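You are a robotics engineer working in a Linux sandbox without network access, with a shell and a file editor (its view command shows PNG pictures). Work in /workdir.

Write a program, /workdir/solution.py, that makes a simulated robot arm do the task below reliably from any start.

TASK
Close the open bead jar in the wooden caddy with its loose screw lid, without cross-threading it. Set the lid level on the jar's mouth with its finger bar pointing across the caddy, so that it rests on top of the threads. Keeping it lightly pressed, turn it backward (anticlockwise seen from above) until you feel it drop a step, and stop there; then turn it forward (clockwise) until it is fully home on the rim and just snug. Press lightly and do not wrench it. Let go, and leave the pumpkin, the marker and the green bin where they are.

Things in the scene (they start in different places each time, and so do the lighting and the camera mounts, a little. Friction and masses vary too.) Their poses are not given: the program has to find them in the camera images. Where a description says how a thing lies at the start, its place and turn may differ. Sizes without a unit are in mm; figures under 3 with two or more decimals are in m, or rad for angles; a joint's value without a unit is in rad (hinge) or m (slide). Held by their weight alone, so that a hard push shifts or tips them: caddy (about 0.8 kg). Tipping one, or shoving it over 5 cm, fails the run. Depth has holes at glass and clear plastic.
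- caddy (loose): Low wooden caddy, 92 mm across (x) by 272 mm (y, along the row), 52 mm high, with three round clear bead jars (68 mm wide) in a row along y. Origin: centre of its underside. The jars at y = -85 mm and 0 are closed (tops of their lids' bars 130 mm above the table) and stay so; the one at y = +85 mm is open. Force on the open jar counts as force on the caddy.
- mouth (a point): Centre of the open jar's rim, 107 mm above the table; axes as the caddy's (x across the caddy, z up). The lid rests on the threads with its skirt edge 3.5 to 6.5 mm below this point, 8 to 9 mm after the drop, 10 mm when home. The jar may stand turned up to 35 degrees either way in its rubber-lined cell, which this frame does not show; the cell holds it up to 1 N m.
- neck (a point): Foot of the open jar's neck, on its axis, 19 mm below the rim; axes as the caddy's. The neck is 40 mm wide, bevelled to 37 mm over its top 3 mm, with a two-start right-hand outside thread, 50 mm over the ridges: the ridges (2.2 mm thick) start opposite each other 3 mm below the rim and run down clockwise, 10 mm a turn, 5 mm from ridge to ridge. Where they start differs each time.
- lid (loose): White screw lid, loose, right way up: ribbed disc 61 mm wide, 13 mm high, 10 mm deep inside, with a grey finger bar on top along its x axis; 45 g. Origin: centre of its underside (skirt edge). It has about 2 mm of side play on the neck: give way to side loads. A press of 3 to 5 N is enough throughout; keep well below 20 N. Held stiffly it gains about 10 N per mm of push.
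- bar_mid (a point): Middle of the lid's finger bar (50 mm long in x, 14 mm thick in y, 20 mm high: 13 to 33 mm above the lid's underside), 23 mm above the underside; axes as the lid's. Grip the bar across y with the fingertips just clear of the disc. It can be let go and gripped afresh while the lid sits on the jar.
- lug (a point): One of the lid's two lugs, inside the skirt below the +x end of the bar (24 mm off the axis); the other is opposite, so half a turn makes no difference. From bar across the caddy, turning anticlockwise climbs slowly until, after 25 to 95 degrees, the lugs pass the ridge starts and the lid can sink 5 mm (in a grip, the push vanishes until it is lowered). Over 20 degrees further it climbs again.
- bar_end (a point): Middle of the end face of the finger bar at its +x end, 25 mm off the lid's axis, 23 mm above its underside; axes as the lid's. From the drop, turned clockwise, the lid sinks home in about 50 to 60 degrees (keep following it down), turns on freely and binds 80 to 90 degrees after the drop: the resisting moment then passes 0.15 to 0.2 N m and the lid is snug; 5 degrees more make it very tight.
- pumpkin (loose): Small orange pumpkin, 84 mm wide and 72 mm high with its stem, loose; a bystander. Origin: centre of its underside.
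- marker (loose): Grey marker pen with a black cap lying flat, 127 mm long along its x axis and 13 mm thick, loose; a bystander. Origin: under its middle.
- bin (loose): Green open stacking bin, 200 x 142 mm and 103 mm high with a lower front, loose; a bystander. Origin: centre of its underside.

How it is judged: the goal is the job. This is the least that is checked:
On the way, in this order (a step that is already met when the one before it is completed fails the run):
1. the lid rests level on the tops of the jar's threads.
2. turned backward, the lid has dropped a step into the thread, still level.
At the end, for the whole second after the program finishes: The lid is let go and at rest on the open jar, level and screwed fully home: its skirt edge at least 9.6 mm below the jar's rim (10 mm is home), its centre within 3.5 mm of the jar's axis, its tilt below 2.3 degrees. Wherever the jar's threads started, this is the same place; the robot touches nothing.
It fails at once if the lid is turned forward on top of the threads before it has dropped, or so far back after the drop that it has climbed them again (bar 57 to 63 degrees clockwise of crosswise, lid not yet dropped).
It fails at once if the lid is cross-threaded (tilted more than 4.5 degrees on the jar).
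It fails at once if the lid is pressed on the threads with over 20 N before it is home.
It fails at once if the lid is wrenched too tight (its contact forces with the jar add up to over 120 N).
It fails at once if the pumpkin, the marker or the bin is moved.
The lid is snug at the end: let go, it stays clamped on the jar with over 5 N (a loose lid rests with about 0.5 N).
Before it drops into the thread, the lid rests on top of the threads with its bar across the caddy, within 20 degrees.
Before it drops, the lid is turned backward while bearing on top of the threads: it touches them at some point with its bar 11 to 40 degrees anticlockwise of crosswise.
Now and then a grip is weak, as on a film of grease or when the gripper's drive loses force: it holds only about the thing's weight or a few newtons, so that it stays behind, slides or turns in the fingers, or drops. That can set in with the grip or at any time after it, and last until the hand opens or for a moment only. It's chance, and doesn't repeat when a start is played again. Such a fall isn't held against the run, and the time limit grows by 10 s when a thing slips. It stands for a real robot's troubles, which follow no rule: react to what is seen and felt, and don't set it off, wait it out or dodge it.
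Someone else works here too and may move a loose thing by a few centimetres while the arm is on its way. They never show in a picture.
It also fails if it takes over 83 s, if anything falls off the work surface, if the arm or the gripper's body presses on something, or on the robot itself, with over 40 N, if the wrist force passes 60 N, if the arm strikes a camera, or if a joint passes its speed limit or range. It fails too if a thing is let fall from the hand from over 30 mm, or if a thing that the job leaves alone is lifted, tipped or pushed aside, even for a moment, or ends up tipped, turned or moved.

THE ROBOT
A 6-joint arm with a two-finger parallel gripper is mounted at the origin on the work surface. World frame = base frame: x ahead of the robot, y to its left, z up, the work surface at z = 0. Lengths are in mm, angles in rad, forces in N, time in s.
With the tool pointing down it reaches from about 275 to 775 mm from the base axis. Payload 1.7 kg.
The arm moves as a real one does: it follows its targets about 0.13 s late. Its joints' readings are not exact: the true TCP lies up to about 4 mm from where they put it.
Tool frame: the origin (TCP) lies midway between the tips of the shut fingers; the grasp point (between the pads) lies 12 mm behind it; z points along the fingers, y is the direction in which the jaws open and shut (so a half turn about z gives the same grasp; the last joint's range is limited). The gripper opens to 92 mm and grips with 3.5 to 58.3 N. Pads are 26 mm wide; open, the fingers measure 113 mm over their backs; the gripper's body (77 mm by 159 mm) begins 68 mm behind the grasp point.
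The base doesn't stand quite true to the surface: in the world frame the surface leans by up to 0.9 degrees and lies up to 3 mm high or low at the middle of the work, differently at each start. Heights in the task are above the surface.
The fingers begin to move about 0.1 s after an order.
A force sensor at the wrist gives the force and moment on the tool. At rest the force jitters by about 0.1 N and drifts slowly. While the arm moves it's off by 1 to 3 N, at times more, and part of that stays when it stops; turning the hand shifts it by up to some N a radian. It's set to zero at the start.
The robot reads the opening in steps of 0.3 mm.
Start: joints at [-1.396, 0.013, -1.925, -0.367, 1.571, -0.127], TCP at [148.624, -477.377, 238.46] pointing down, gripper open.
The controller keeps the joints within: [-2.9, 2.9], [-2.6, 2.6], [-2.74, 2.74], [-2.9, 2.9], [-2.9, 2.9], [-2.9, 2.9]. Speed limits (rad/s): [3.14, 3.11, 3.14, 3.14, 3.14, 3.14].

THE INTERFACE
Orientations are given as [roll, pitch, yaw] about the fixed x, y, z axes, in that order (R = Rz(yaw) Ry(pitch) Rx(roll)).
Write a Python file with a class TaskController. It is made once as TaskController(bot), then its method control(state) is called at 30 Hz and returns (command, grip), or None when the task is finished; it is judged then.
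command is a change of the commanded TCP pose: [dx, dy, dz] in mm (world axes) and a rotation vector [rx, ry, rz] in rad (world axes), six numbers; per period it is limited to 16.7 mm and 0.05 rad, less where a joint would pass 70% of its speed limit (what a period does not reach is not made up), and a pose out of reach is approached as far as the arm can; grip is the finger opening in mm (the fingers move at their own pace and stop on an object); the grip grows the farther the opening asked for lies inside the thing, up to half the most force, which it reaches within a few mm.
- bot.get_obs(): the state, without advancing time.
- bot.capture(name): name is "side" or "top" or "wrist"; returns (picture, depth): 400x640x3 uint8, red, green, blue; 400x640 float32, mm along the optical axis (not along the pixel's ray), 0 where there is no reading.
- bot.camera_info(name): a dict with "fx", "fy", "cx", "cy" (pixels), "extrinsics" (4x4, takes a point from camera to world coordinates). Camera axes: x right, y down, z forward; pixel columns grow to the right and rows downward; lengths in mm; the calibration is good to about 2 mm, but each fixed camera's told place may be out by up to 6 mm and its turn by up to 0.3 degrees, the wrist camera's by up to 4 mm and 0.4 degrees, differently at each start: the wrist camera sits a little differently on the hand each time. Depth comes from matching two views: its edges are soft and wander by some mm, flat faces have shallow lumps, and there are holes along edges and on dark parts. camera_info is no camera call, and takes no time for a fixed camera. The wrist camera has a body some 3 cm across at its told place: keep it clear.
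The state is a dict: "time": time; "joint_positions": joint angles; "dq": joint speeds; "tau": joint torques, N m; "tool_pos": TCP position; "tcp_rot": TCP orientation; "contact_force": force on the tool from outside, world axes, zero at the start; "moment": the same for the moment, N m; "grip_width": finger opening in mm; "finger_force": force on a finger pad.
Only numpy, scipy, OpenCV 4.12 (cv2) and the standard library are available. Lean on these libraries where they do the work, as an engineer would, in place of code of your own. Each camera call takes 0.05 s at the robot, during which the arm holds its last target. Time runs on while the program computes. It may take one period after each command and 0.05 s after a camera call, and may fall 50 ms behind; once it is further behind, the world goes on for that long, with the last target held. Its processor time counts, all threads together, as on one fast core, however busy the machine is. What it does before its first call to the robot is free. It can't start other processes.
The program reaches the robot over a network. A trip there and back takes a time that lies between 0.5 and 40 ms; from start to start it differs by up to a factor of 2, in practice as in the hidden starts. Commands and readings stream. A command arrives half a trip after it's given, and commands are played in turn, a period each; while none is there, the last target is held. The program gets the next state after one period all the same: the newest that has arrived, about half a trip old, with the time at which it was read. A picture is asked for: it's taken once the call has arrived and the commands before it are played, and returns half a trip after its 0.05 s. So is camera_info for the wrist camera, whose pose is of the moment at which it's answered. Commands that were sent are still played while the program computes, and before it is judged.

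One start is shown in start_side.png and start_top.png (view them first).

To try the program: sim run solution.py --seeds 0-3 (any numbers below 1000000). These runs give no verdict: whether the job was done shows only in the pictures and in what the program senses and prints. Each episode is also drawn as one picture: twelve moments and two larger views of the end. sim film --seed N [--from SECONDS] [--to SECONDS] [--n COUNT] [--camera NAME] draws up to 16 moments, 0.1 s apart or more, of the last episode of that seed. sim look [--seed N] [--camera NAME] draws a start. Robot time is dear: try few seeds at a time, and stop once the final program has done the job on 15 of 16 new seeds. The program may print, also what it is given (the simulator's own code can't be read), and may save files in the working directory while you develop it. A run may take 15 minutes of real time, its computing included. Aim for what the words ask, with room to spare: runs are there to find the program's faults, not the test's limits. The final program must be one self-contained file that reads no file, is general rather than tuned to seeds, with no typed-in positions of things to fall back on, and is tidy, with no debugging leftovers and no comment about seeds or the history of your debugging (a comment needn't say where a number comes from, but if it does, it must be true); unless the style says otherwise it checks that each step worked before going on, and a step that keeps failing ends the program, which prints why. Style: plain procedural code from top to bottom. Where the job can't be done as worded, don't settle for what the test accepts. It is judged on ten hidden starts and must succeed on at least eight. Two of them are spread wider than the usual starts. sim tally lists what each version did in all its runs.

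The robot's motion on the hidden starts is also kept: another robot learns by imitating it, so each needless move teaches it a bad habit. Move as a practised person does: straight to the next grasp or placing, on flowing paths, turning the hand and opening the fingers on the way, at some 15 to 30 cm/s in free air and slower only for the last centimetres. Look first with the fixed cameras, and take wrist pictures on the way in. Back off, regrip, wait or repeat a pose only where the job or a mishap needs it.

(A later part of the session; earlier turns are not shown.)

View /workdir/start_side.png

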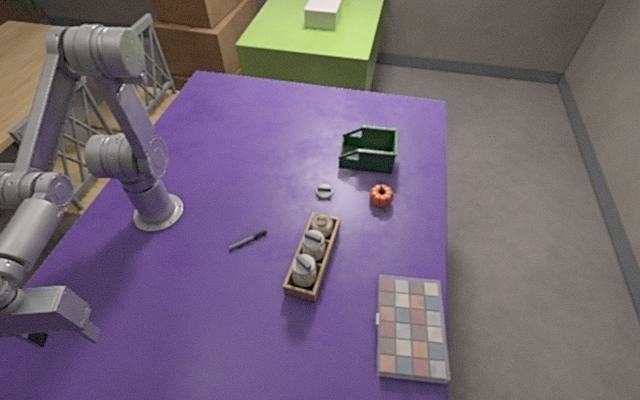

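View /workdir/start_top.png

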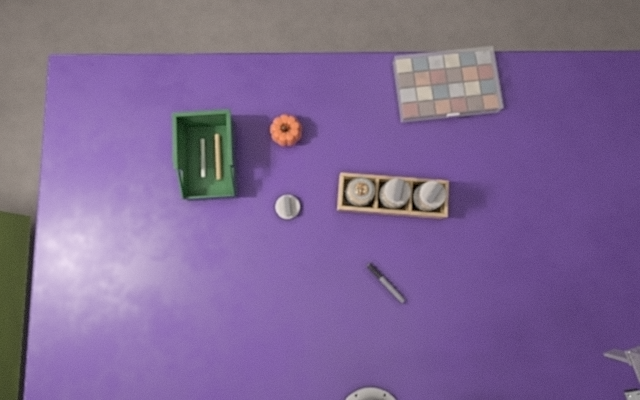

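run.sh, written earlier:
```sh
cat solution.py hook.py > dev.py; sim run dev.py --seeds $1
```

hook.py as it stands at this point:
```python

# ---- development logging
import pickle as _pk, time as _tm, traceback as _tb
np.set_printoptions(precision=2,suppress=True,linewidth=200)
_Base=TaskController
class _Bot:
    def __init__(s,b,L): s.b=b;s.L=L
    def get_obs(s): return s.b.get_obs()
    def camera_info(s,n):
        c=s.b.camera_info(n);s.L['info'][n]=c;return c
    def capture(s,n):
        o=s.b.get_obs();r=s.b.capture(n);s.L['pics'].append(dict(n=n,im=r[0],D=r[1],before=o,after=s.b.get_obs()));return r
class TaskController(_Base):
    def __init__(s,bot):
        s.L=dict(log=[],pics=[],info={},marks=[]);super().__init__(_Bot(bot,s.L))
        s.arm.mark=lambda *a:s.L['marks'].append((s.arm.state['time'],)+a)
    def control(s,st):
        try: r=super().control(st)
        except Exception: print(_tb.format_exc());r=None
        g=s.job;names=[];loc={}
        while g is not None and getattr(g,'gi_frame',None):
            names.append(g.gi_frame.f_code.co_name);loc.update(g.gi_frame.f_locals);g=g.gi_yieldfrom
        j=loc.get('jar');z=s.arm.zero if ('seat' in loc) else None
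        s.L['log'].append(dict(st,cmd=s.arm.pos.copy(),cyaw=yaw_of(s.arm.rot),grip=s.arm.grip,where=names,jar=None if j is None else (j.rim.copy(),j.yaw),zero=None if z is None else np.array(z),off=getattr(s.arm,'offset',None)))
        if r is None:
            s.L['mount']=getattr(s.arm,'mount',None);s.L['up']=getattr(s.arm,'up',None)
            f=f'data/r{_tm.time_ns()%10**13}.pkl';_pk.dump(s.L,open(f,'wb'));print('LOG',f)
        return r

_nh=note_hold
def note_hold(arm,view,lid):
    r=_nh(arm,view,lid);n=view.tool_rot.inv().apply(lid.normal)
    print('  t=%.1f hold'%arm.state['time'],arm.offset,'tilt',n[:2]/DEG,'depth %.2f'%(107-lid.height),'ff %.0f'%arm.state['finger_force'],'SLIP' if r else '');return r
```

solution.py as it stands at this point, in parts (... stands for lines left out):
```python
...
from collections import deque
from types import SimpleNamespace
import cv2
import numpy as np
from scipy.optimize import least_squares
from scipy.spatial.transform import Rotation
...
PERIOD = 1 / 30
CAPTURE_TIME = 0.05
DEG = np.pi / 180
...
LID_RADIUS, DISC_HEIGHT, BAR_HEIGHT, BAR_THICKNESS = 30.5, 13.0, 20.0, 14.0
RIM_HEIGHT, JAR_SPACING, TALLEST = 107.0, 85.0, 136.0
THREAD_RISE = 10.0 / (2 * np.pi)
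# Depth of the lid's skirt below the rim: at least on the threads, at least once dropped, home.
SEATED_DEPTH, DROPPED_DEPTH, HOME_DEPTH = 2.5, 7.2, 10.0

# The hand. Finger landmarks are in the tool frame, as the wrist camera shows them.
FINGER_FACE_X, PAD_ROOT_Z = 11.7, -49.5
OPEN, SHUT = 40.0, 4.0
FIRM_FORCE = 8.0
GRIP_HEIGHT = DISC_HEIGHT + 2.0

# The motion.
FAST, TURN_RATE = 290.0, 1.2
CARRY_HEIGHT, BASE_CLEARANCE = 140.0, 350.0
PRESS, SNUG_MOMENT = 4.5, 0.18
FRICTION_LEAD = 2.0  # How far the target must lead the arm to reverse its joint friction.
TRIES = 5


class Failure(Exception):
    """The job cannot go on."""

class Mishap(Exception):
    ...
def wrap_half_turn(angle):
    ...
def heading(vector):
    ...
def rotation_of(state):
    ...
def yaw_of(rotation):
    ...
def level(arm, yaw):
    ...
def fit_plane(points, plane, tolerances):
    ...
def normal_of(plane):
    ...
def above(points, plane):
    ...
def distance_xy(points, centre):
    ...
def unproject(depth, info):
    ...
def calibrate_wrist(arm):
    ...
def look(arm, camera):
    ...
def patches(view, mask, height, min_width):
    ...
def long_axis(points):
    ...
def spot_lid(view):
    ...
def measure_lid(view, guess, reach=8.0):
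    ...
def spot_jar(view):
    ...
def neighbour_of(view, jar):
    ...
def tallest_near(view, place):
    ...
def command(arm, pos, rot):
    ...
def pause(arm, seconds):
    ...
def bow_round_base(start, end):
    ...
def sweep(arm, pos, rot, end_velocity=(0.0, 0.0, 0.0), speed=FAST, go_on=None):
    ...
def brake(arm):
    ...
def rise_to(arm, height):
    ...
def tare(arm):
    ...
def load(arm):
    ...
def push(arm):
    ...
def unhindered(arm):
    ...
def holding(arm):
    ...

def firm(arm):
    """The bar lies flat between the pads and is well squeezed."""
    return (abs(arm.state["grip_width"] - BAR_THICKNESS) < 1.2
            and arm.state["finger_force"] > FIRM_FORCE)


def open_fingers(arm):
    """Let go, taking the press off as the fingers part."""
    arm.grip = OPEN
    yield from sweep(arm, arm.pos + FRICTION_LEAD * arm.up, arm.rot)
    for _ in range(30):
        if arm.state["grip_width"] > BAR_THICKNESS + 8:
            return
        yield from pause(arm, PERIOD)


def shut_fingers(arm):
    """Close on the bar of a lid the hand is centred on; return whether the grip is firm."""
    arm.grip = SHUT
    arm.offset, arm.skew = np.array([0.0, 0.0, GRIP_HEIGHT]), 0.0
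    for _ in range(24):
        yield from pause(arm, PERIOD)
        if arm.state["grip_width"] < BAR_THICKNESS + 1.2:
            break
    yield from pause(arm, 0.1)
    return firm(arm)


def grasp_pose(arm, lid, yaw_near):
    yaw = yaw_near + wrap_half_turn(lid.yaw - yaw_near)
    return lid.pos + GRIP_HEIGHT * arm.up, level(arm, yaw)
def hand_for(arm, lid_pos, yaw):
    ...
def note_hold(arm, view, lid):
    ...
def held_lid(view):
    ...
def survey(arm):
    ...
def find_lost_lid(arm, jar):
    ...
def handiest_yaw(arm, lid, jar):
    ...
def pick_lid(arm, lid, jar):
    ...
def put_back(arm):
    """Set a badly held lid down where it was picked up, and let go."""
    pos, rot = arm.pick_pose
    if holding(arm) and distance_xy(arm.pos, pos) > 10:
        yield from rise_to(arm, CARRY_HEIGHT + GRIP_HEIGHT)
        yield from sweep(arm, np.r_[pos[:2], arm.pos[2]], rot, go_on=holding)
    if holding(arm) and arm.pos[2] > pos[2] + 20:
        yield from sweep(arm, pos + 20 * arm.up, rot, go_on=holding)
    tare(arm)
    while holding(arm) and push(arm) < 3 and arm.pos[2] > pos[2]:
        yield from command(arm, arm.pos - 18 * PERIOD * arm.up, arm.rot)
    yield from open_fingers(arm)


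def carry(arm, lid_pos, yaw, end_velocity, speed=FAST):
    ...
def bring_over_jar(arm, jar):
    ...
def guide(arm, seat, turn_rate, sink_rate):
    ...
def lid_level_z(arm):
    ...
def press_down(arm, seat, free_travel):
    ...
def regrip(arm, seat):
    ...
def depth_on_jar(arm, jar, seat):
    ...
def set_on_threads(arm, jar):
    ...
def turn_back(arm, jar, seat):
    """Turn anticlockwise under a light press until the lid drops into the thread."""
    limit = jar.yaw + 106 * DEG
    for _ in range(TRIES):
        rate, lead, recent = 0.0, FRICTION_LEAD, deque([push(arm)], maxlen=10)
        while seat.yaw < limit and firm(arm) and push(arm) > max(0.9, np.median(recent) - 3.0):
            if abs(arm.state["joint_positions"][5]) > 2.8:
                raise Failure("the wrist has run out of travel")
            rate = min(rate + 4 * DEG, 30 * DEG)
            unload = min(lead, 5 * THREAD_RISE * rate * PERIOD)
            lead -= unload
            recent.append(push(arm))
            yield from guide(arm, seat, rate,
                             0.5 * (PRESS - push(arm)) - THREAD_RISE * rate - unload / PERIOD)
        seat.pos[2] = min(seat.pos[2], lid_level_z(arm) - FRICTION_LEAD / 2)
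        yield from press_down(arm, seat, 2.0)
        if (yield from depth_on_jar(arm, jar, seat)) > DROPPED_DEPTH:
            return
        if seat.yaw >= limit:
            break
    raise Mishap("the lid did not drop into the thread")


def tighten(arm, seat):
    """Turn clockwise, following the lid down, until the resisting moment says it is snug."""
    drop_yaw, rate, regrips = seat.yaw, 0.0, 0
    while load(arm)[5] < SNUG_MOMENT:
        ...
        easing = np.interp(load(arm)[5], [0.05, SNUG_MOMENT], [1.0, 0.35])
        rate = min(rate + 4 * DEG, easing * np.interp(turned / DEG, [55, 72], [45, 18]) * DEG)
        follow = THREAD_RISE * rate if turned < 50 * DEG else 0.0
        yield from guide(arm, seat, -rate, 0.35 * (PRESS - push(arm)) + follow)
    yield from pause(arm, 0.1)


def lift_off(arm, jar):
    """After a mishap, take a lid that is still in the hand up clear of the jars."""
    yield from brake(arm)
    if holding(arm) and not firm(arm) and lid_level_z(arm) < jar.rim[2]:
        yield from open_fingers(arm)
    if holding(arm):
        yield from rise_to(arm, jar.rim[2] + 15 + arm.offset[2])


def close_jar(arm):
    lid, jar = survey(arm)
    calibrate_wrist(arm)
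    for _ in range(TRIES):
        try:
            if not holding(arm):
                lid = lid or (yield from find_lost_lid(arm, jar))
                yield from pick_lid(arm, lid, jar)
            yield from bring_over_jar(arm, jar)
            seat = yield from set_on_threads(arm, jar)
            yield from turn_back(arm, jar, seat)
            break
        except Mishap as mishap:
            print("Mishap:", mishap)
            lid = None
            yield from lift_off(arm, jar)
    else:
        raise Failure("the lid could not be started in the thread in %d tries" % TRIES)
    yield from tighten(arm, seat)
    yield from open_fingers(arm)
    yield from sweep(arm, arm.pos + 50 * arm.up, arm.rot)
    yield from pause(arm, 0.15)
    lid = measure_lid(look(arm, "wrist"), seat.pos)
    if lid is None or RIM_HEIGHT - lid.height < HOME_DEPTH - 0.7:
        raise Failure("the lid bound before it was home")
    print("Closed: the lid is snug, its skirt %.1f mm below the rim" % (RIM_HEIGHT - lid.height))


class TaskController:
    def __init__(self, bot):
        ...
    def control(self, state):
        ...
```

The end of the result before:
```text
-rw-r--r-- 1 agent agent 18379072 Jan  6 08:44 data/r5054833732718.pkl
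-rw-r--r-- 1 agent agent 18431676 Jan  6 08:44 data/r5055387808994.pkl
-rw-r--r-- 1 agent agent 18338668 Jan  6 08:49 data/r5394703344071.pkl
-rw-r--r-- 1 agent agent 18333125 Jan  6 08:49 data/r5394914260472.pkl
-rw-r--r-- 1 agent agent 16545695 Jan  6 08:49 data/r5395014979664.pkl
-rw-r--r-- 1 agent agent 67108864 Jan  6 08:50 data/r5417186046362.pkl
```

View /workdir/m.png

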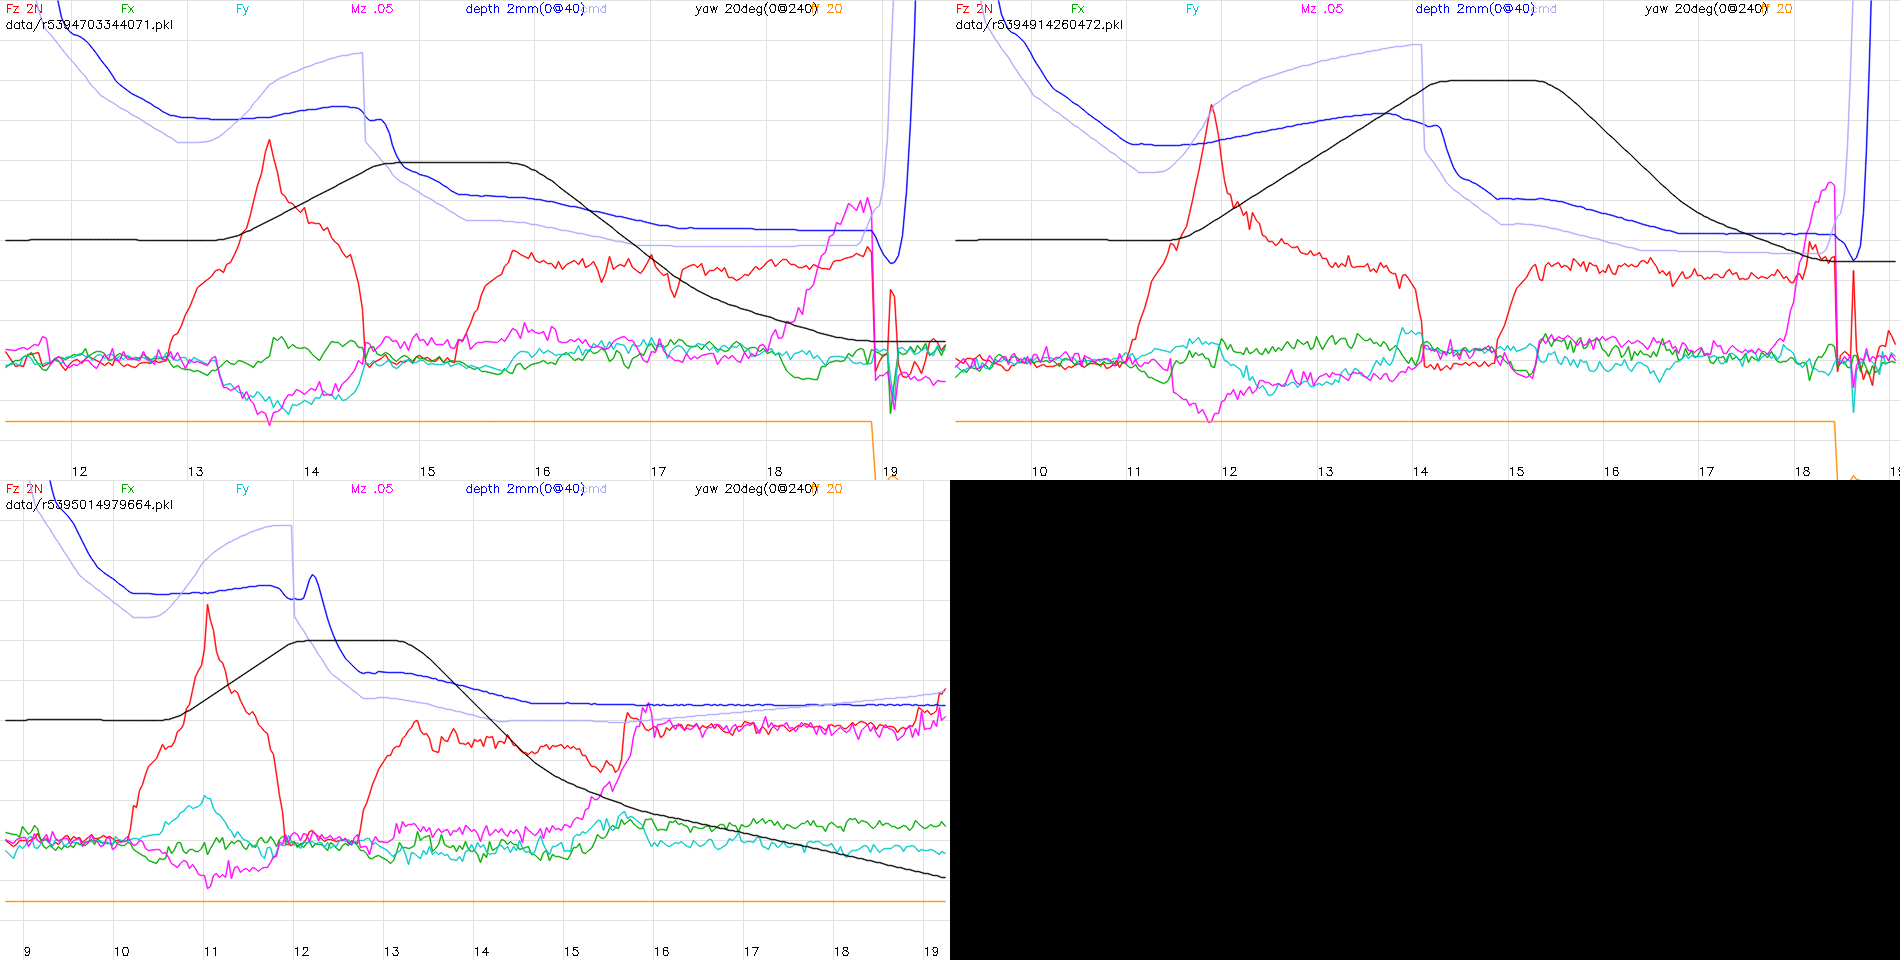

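```bash
cd /workdir; sim film --seed 3 --from 14.5 --to 20.4 --n 6 --camera top; sim film --seed 3 --from 15.5 --to 20.4 --n 4 --camera wrist; ls -t pics | head -3
```

View /workdir/pics/film_11_3.png

```text
picture: /workdir/pics/part_0_3.png
picture: /workdir/pics/part_1_3.png
part_1_3.png
part_0_3.png
film_11_5.png
```

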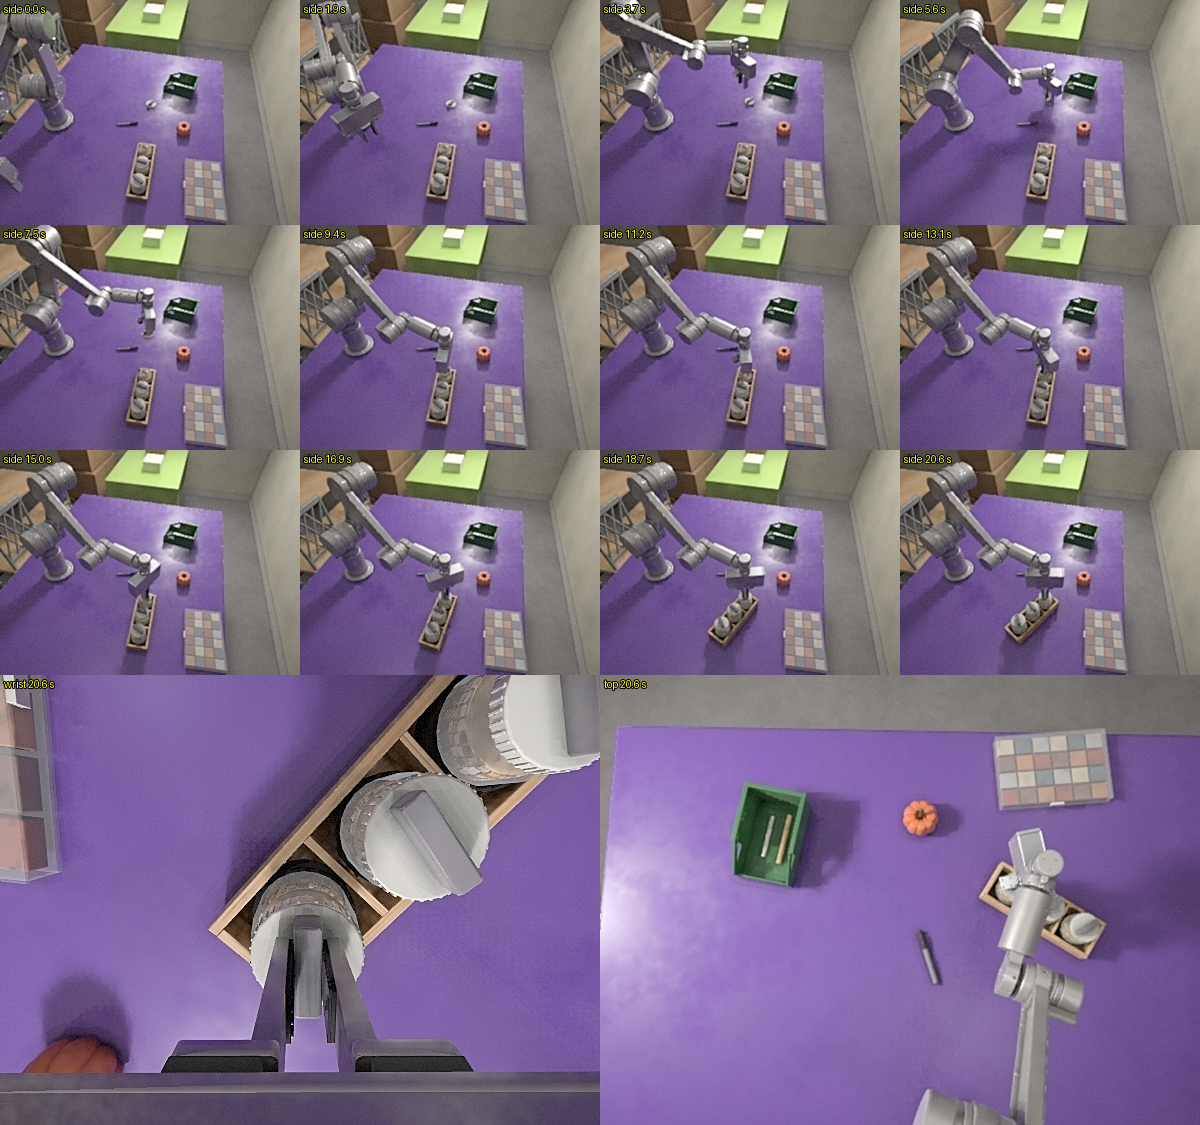

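```bash
cd /workdir; python3 - <<'E'
s=open('solution.py').read()
s=s.replace("PRESS, SNUG_MOMENT = 4.5, 0.18","PRESS, BIND_MOMENT, SNUG_MOMENT = 4.5, 0.07, 0.17")
s=s.replace("FRICTION_LEAD = 2.0 ","FRICTION_LEAD = 2.2 ")
s=s.replace('''    yield from sweep(arm, arm.pos + FRICTION_LEAD * arm.up, arm.rot)
    for _ in range(30):
''','''    lift = max(0.0, arm.state["tool_pos"][2] + FRICTION_LEAD - arm.pos[2])
    yield from command(arm, arm.pos + lift * arm.up, arm.rot)
    for _ in range(30):
''')
s=s.replace('''        if arm.state["grip_width"] > BAR_THICKNESS + 8:
            return
        yield from pause(arm, PERIOD)
''','''        yield from pause(arm, PERIOD)
        if arm.state["grip_width"] > BAR_THICKNESS + 8:
            return
''')
a=s.index("    limit = jar.yaw + 106");b=s.index("def lift_off")
s=s[:a]+'''    limit, lead = jar.yaw + 106 * DEG, FRICTION_LEAD
    for _ in range(3 * TRIES):
        # The lid has to climb, so the target goes above it or the joints' friction adds to the press.
        seat.pos[2] = lid_level_z(arm) + lead
        rate, recent = 0.0, deque([push(arm)], maxlen=10)
        while (seat.yaw < limit and firm(arm)
               and push(arm) > np.clip(np.median(recent) - 3.0, 0.9, 2.0)):
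            if abs(arm.state["joint_positions"][5]) > 2.8:
                raise Failure("the wrist has run out of travel")
            rate = min(rate + 2.5 * DEG, 30 * DEG)
            recent.append(push(arm))
            yield from guide(arm, seat, rate, 0.5 * (PRESS - push(arm)) - THREAD_RISE * rate)
        seat.pos[2] = min(seat.pos[2], lid_level_z(arm) - FRICTION_LEAD / 2)
        yield from press_down(arm, seat, 2.0)
        if (yield from depth_on_jar(arm, jar, seat)) > DROPPED_DEPTH:
            return
        if seat.yaw >= limit:
            break
        lead /= 2
    raise Mishap("the lid did not drop into the thread")


def tighten(arm, seat):
    """Turn clockwise, following the lid down, until it is snug.

    On a slippery table the caddy swivels before the moment reaches SNUG_MOMENT,
    so the turn also ends a few degrees after the lid begins to bind.
    """
    drop_yaw, rate, since_binding, regrips = seat.yaw, 0.0, 0.0, 0
    while load(arm)[5] < SNUG_MOMENT and since_binding < 8 * DEG:
        turned, moment = drop_yaw - seat.yaw, load(arm)[5]
        if turned > 115 * DEG or regrips > TRIES:
            yield from open_fingers(arm)
            raise Failure("the lid does not bind")
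        if not firm(arm):
            yield from regrip(arm, seat)
            rate, since_binding, regrips = 0.0, 0.0, regrips + 1
            continue
        easing = np.interp(moment, [0.05, SNUG_MOMENT], [1.0, 0.35])
        rate = min(rate + 4 * DEG, easing * np.interp(turned / DEG, [55, 72], [45, 18]) * DEG)
        if moment > BIND_MOMENT and turned > 65 * DEG:
            since_binding += rate * PERIOD
        follow = THREAD_RISE * rate if turned < 50 * DEG else 0.0
        yield from guide(arm, seat, -rate, 0.35 * (PRESS - push(arm)) + follow)
    yield from pause(arm, 0.1)


'''+s[b:]
open('solution.py','w').write(s)
h=open('hook.py').read()
h=h.replace("s.L['pics'].append(dict(n=n,im=r[0],D=r[1],before=o,after=s.b.get_obs()))","len(s.L['pics'])<28 and s.L['pics'].append(dict(n=n,im=r[0],D=r[1],before=o,after=s.b.get_obs()))")
h+='''
_ti=tighten
def tighten(arm,seat):
    y=seat.yaw;yield from _ti(arm,seat);print('  snug after %.0f deg, M %.3f, q6 max %.2f'%((y-seat.yaw)/DEG,load(arm)[5],max(abs(l['joint_positions'][5]) for l in arm.bot.L['log'])))
'''
open('hook.py','w').write(h)
E
bash run.sh 2,3,6,7 || bash run.sh 2-3; python3 p.py 4
```

View /workdir/m.png

```text
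seed 2: ran (19.99 s)
  peaks (forces smoothed over 0.04 s; joint_speed as a share of its limit): {'wrist_N': 6.3, 'joint_speed': 0.25}; upsets: ['lid was moved 19 mm at 3.8 s']
  printed:
      t=7.7 hold [-0.28 -0.02 14.81] tilt [-0.14 -0.19] depth -34.48 ff 29 
      t=8.5 hold [-0.1   0.29 14.84] tilt [-0.19 -0.15] depth -14.25 ff 29 
      t=10.7 hold [-0.15  0.2  14.79] tilt [-0.05 -0.1 ] depth 5.74 ff 29 
      t=14.6 hold [-0.06  0.21 14.81] tilt [-0.09 -0.1 ] depth 8.45 ff 29 
      snug after 91 deg, M 0.221, q6 max 1.52
    Closed: the lid is snug, its skirt 10.1 mm below the rim
    LOG data/r5557150420282.pkl
seed 3: ran (19.45 s, 0.06 s of it while the program computed)
  peaks (forces smoothed over 0.04 s; joint_speed as a share of its limit): {'wrist_N': 9.17, 'joint_speed': 0.27}; upsets: ['lid was moved 25 mm at 3.2 s']
  printed:
      t=8.0 hold [-0.06 -0.23 15.7 ] tilt [-0.2   0.26] depth -38.22 ff 29 
      t=8.8 hold [-0.04 -0.04 15.71] tilt [-0.2   0.23] depth -13.53 ff 29 
      t=10.4 hold [-0.44 -0.02 15.71] tilt [-0.21  0.11] depth 4.13 ff 29 
      t=11.2 hold [-0.42 -0.12 15.64] tilt [0.16 0.2 ] depth 3.96 ff 29 
      t=13.6 hold [-0.22  0.25 15.71] tilt [-0.15  0.26] depth 8.14 ff 29 
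      snug after 93 deg, M 0.126, q6 max 1.10
    Closed: the lid is snug, its skirt 9.8 mm below the rim
    LOG data/r5556200037483.pkl
seed 6: ran (20.12 s)
  peaks (forces smoothed over 0.04 s; joint_speed as a share of its limit): {'wrist_N': 6.95, 'joint_speed': 0.33}
  printed:
      t=6.8 hold [ 0.81  0.18 14.49] tilt [0.29 0.31] depth -31.88 ff 29 
      t=7.5 hold [ 0.68  0.17 14.54] tilt [0.27 0.33] depth -12.74 ff 29 
      t=9.8 hold [ 0.65  0.   14.54] tilt [0.12 0.37] depth 6.24 ff 29 
      t=14.6 hold [ 0.67 -0.29 14.48] tilt [0.26 0.22] depth 8.27 ff 29 
      snug after 93 deg, M 0.189, q6 max 2.06
    Closed: the lid is snug, its skirt 10.0 mm below the rim
    LOG data/r5558109861459.pkl
seed 7: ran (18.81 s)
  peaks (forces smoothed over 0.04 s; joint_speed as a share of its limit): {'wrist_N': 10.97, 'joint_speed': 0.47}
  printed:
      t=7.7 hold [ 0.91  0.22 14.36] tilt [0.61 0.08] depth -29.10 ff 29 
      t=8.5 hold [ 0.88  0.13 14.38] tilt [0.39 0.08] depth -16.94 ff 29 
      t=10.4 hold [ 1.11  0.09 14.4 ] tilt [0.49 0.09] depth 4.75 ff 29 
      t=13.4 hold [ 0.7   0.28 14.35] tilt [0.56 0.16] depth 8.20 ff 29 
      snug after 89 deg, M 0.175, q6 max 1.56
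    Closed: the lid is snug, its skirt 9.7 mm below the rim
    LOG data/r5557416511623.pkl
seed 2 drawn, picture: /workdir/pics/film_15_2.png
seed 3 drawn, picture: /workdir/pics/film_15_3.png
seed 6 drawn, picture: /workdir/pics/film_15_6.png
seed 7 drawn, picture: /workdir/pics/film_15_7.png
4 run
```

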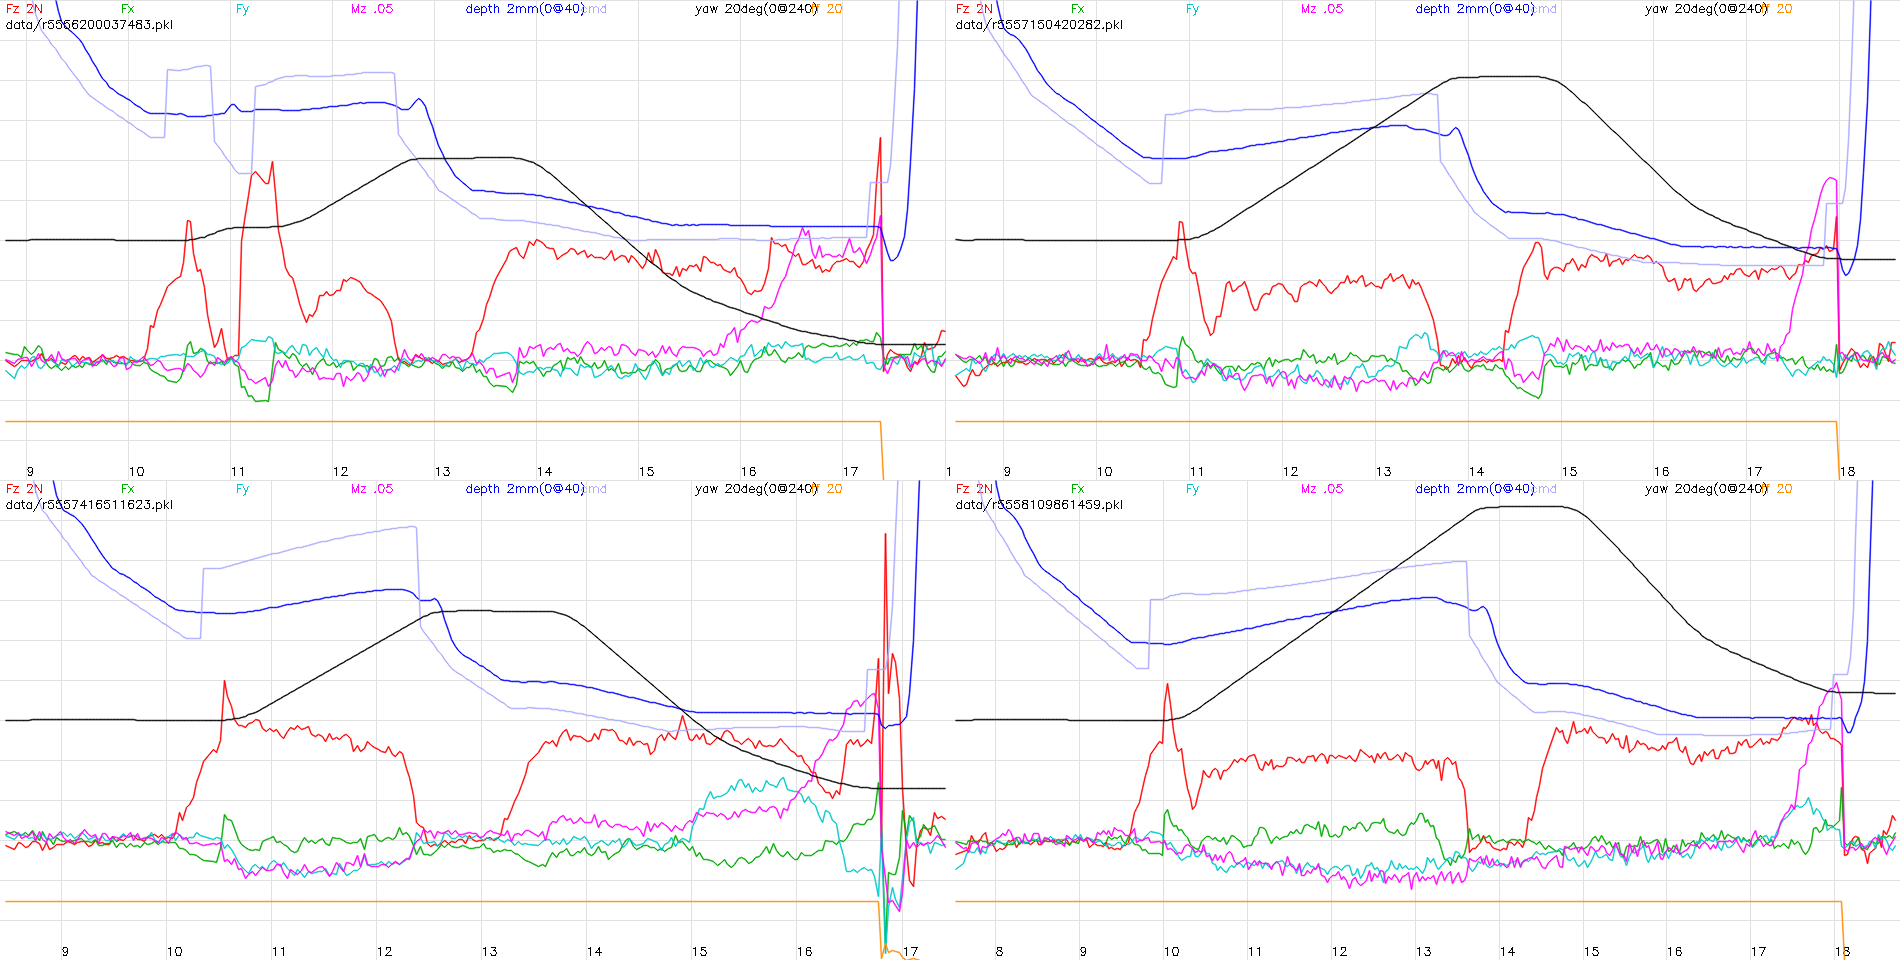

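```bash
cd /workdir; python3 - <<'E'
s=open('solution.py').read()
s=s.replace("FRICTION_LEAD = 2.2 ","FRICTION_LEAD = 2.0 ").replace("FIRM_FORCE = 8.0","FIRM_FORCE = 20.0").replace("DISC_HEIGHT + 2.0\n","DISC_HEIGHT + 2.5\n")
a=s.index("def open_fingers");b=s.index("def shut_fingers")
s=s[:a]+'''def open_fingers(arm):
    arm.grip = OPEN
    for _ in range(30):
        yield from pause(arm, PERIOD)
        if arm.state["grip_width"] > BAR_THICKNESS + 8:
            return


def let_go(arm):
    """Take the press off first, or the fingertips would spring down onto the lid."""
    pos = np.r_[arm.pos[:2], max(arm.pos[2], arm.state["tool_pos"][2] + FRICTION_LEAD / 2)]
    for _ in range(20):
        if push(arm) < 2.5:
            break
        pos = pos + 4 * PERIOD * arm.up
        yield from command(arm, pos, arm.rot)
    yield from open_fingers(arm)


'''+s[b:]
s=s.replace('''arm.pos - 18 * PERIOD * arm.up, arm.rot)
    yield from open_fingers(arm)''','''arm.pos - 18 * PERIOD * arm.up, arm.rot)
    yield from let_go(arm)''')
s=s.replace('''        yield from open_fingers(arm)
        lid = measure_lid(look(arm, "wrist"), seat.pos)''','''        yield from let_go(arm)
        lid = measure_lid(look(arm, "wrist"), seat.pos)''')
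s=s.replace('''            yield from open_fingers(arm)
            raise Failure("the lid does not bind")''','''            yield from let_go(arm)
            raise Failure("the lid does not bind")''')
s=s.replace('''    yield from tighten(arm, seat)
    yield from open_fingers(arm)''','''    yield from tighten(arm, seat)
    yield from let_go(arm)''')
s=s.replace('''lid_level_z(arm) < jar.rim[2]:
        yield from open_fingers(arm)''','''lid_level_z(arm) < jar.rim[2]:
        yield from let_go(arm)''')
s=s.replace(''' + follow)
    yield from pause(arm, 0.1)
''',''' + follow)
''')
a=s.index("    limit, lead = jar.yaw");b=s.index("def tighten")
s=s[:a]+'''    limit = jar.yaw + 106 * DEG
    for _ in range(2 * TRIES):
        # The lid must climb: unless the target leads it, joint friction adds to the press.
        seat.pos[2] = lid_level_z(arm) + FRICTION_LEAD
        steady_from = max(jar.yaw + 20 * DEG, seat.yaw + 8 * DEG)
        rate, recent = 0.0, deque([push(arm)], maxlen=10)
        while seat.yaw < limit and firm(arm):
            if seat.yaw > steady_from and push(arm) < np.clip(np.median(recent) - 3.0, 0.9, 2.0):
                break
            if abs(arm.state["joint_positions"][5]) > 2.8:
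                raise Failure("the wrist has run out of travel")
            rate = min(rate + 2.5 * DEG, 30 * DEG)
            recent.append(push(arm))
            yield from guide(arm, seat, rate, 0.5 * (PRESS - push(arm)) - THREAD_RISE * rate)
        if push(arm) < 2.0:
            seat.pos[2] = min(seat.pos[2], lid_level_z(arm) - FRICTION_LEAD / 2)
        yield from press_down(arm, seat, 2.0)
        if (yield from depth_on_jar(arm, jar, seat)) > DROPPED_DEPTH:
            return
        if seat.yaw >= limit:
            break
    raise Mishap("the lid did not drop into the thread")


'''+s[b:]
open('solution.py','w').write(s)
E
bash run.sh 8-15 | grep -v drawn; python3 p.py 8
```

View /workdir/m.png

```text
seed 8: ran (20.47 s)
  peaks (forces smoothed over 0.04 s; joint_speed as a share of its limit): {'wrist_N': 8.18, 'joint_speed': 0.42}; upsets: ['lid was moved 16 mm at 3.6 s']
  printed:
      t=6.8 hold [ 0.23  0.25 16.59] tilt [0.02 0.12] depth -30.19 ff 29 
      t=7.6 hold [ 0.34  0.35 16.63] tilt [-0.06  0.02] depth -14.13 ff 29 
      t=10.0 hold [ 0.19  0.33 16.6 ] tilt [0.11 0.04] depth 5.93 ff 29 
      t=14.5 hold [ 0.2   0.41 16.65] tilt [-0.16  0.1 ] depth 8.20 ff 29 
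      snug after 93 deg, M 0.175, q6 max 2.02
    Closed: the lid is snug, its skirt 9.9 mm below the rim
    LOG data/r5619060856934.pkl
seed 9: ran (20.95 s)
  peaks (forces smoothed over 0.04 s; joint_speed as a share of its limit): {'wrist_N': 7.64, 'joint_speed': 0.25}; upsets: ['lid was moved 22 mm at 4.3 s']
  printed:
      t=8.4 hold [ 0.63  0.61 14.59] tilt [-0.21 -0.31] depth -35.57 ff 29 
      t=9.2 hold [ 0.7   0.45 14.61] tilt [-0.28 -0.34] depth -13.84 ff 29 
      t=11.3 hold [ 0.6   0.26 14.63] tilt [-0.37 -0.33] depth 5.52 ff 29 
      t=15.3 hold [ 0.61  0.34 14.6 ] tilt [-0.14 -0.32] depth 7.99 ff 29 
      snug after 89 deg, M 0.180, q6 max 2.08
    Closed: the lid is snug, its skirt 9.7 mm below the rim
    LOG data/r5618987430762.pkl
seed 10: ran (19.25 s, 0.05 s of it while the program computed)
  peaks (forces smoothed over 0.04 s; joint_speed as a share of its limit): {'wrist_N': 7.6, 'joint_speed': 0.26}
  printed:
      t=7.0 hold [ 0.36  0.15 16.27] tilt [-0.38 -0.01] depth -25.40 ff 29 
      t=7.8 hold [ 0.36  0.03 16.29] tilt [-0.33 -0.05] depth -12.22 ff 29 
      t=9.8 hold [ 0.43  0.01 16.28] tilt [-0.22  0.05] depth 5.30 ff 29 
      t=13.3 hold [ 0.42  0.23 16.3 ] tilt [-0.08  0.09] depth 8.23 ff 29 
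      snug after 89 deg, M 0.174, q6 max 1.14
    Closed: the lid is snug, its skirt 10.0 mm below the rim
    LOG data/r5617792017467.pkl
seed 11: ran (19.2 s)
  peaks (forces smoothed over 0.04 s; joint_speed as a share of its limit): {'wrist_N': 6.05, 'joint_speed': 0.27}
  printed:
      t=7.6 hold [ 0.75  0.44 16.19] tilt [-0.24 -0.4 ] depth -30.00 ff 29 
      t=8.3 hold [ 0.97  0.47 16.22] tilt [-0.3  -0.34] depth -16.41 ff 29 
      t=10.4 hold [ 0.96  0.58 16.15] tilt [ 0.05 -0.45] depth 5.05 ff 29 
      t=13.2 hold [ 0.84  0.65 16.23] tilt [-0.38 -0.36] depth 8.89 ff 29 
      snug after 92 deg, M 0.141, q6 max 0.93
    Closed: the lid is snug, its skirt 10.5 mm below the rim
    LOG data/r5619103885045.pkl
seed 12: ran (19.85 s, 0.06 s of it while the program computed)
  peaks (forces smoothed over 0.04 s; joint_speed as a share of its limit): {'wrist_N': 6.63, 'joint_speed': 0.28}
  printed:
      t=8.1 hold [ 0.74  0.06 15.21] tilt [0.14 0.07] depth -28.79 ff 29 
      t=8.8 hold [ 0.69  0.1  15.25] tilt [0.08 0.15] depth -13.50 ff 29 
      t=10.8 hold [ 0.79  0.24 15.22] tilt [0.05 0.23] depth 5.38 ff 29 
      t=14.0 hold [ 0.84  0.55 15.19] tilt [0.24 0.15] depth 8.58 ff 29 
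      snug after 92 deg, M 0.171, q6 max 0.83
    Closed: the lid is snug, its skirt 10.4 mm below the rim
    LOG data/r5628815787081.pkl
seed 13: ran (19.19 s)
  peaks (forces smoothed over 0.04 s; joint_speed as a share of its limit): {'wrist_N': 8.62, 'joint_speed': 0.45}; upsets: ['lid was moved 32 mm at 3.2 s']
  printed:
      t=8.5 hold [-0.6   0.27 15.89] tilt [0.36 0.1 ] depth -32.92 ff 29 
      t=9.3 hold [-0.58  0.22 15.87] tilt [0.48 0.08] depth -14.65 ff 29 
      t=11.2 hold [-0.34  0.16 15.88] tilt [0.3  0.18] depth 4.24 ff 29 
      t=13.7 hold [-0.7   0.46 15.88] tilt [0.3  0.14] depth 8.22 ff 29 
      snug after 84 deg, M 0.134, q6 max 2.29
    Closed: the lid is snug, its skirt 10.0 mm below the rim
    LOG data/r5629659626215.pkl
seed 14: ran (28.17 s, 0.06 s of it while the program computed)
  peaks (forces smoothed over 0.04 s; joint_speed as a share of its limit): {'wrist_N': 11.62, 'joint_speed': 0.53}
  printed:
      t=7.4 hold [ 0.45 -0.31 16.45] tilt [0.15 0.46] depth -31.98 ff 29 
      t=8.2 hold [ 0.74 -0.13 16.48] tilt [0.06 0.52] depth -13.45 ff 29 
      t=10.3 hold [ 0.77 -0.4  16.48] tilt [0.03 0.39] depth 5.40 ff 29 
      t=11.6 hold [ 0.4  -0.08 13.24] tilt [0.07 0.11] depth 5.12 ff 29 SLIP
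    Gripping the lid afresh: the grip was weak or had slipped
      t=14.8 hold [ 0.21  0.01 16.07] tilt [-0.12  0.51] depth 4.85 ff 29 
      t=15.8 hold [ 0.21 -0.02 16.04] tilt [-0.11  0.49] depth 4.60 ff 29 
      t=16.9 hold [ 0.21  0.18 16.06] tilt [-0.23  0.43] depth 4.38 ff 29 
      t=17.9 hold [ 0.1   0.05 16.05] tilt [-0.09  0.53] depth 4.13 ff 29 
      t=18.9 hold [ 0.23  0.06 16.05] tilt [-0.13  0.46] depth 3.96 ff 29 
      t=19.9 hold [ 0.19 -0.03 16.02] tilt [-0.13  0.46] depth 3.79 ff 29 
      t=20.9 hold [ 0.21 -0.12 16.08] tilt [-0.21  0.49] depth 4.64 ff 29 
      t=22.4 hold [ 0.4  -0.11 16.08] tilt [-0.16  0.38] depth 8.03 ff 29 
      snug after 91 deg, M 0.171, q6 max 2.21
    Closed: the lid is snug, its skirt 9.8 mm below the rim
    LOG data/r5636000622140.pkl
seed 15: ran (19.57 s)
  peaks (forces smoothed over 0.04 s; joint_speed as a share of its limit): {'wrist_N': 7.67, 'joint_speed': 0.31}
  printed:
      t=7.1 hold [ 0.64  0.13 15.79] tilt [-0.01  0.27] depth -28.16 ff 29 
      t=7.9 hold [ 0.81 -0.05 15.81] tilt [-0.02  0.15] depth -13.37 ff 29 
      t=9.9 hold [ 0.74 -0.03 15.77] tilt [0.14 0.26] depth 5.24 ff 29 
      t=13.7 hold [ 1.06  0.   15.76] tilt [0.18 0.24] depth 8.05 ff 29 
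      snug after 91 deg, M 0.174, q6 max 1.00
    Closed: the lid is snug, its skirt 9.9 mm below the rim
    LOG data/r5631074581977.pkl
8 run
```

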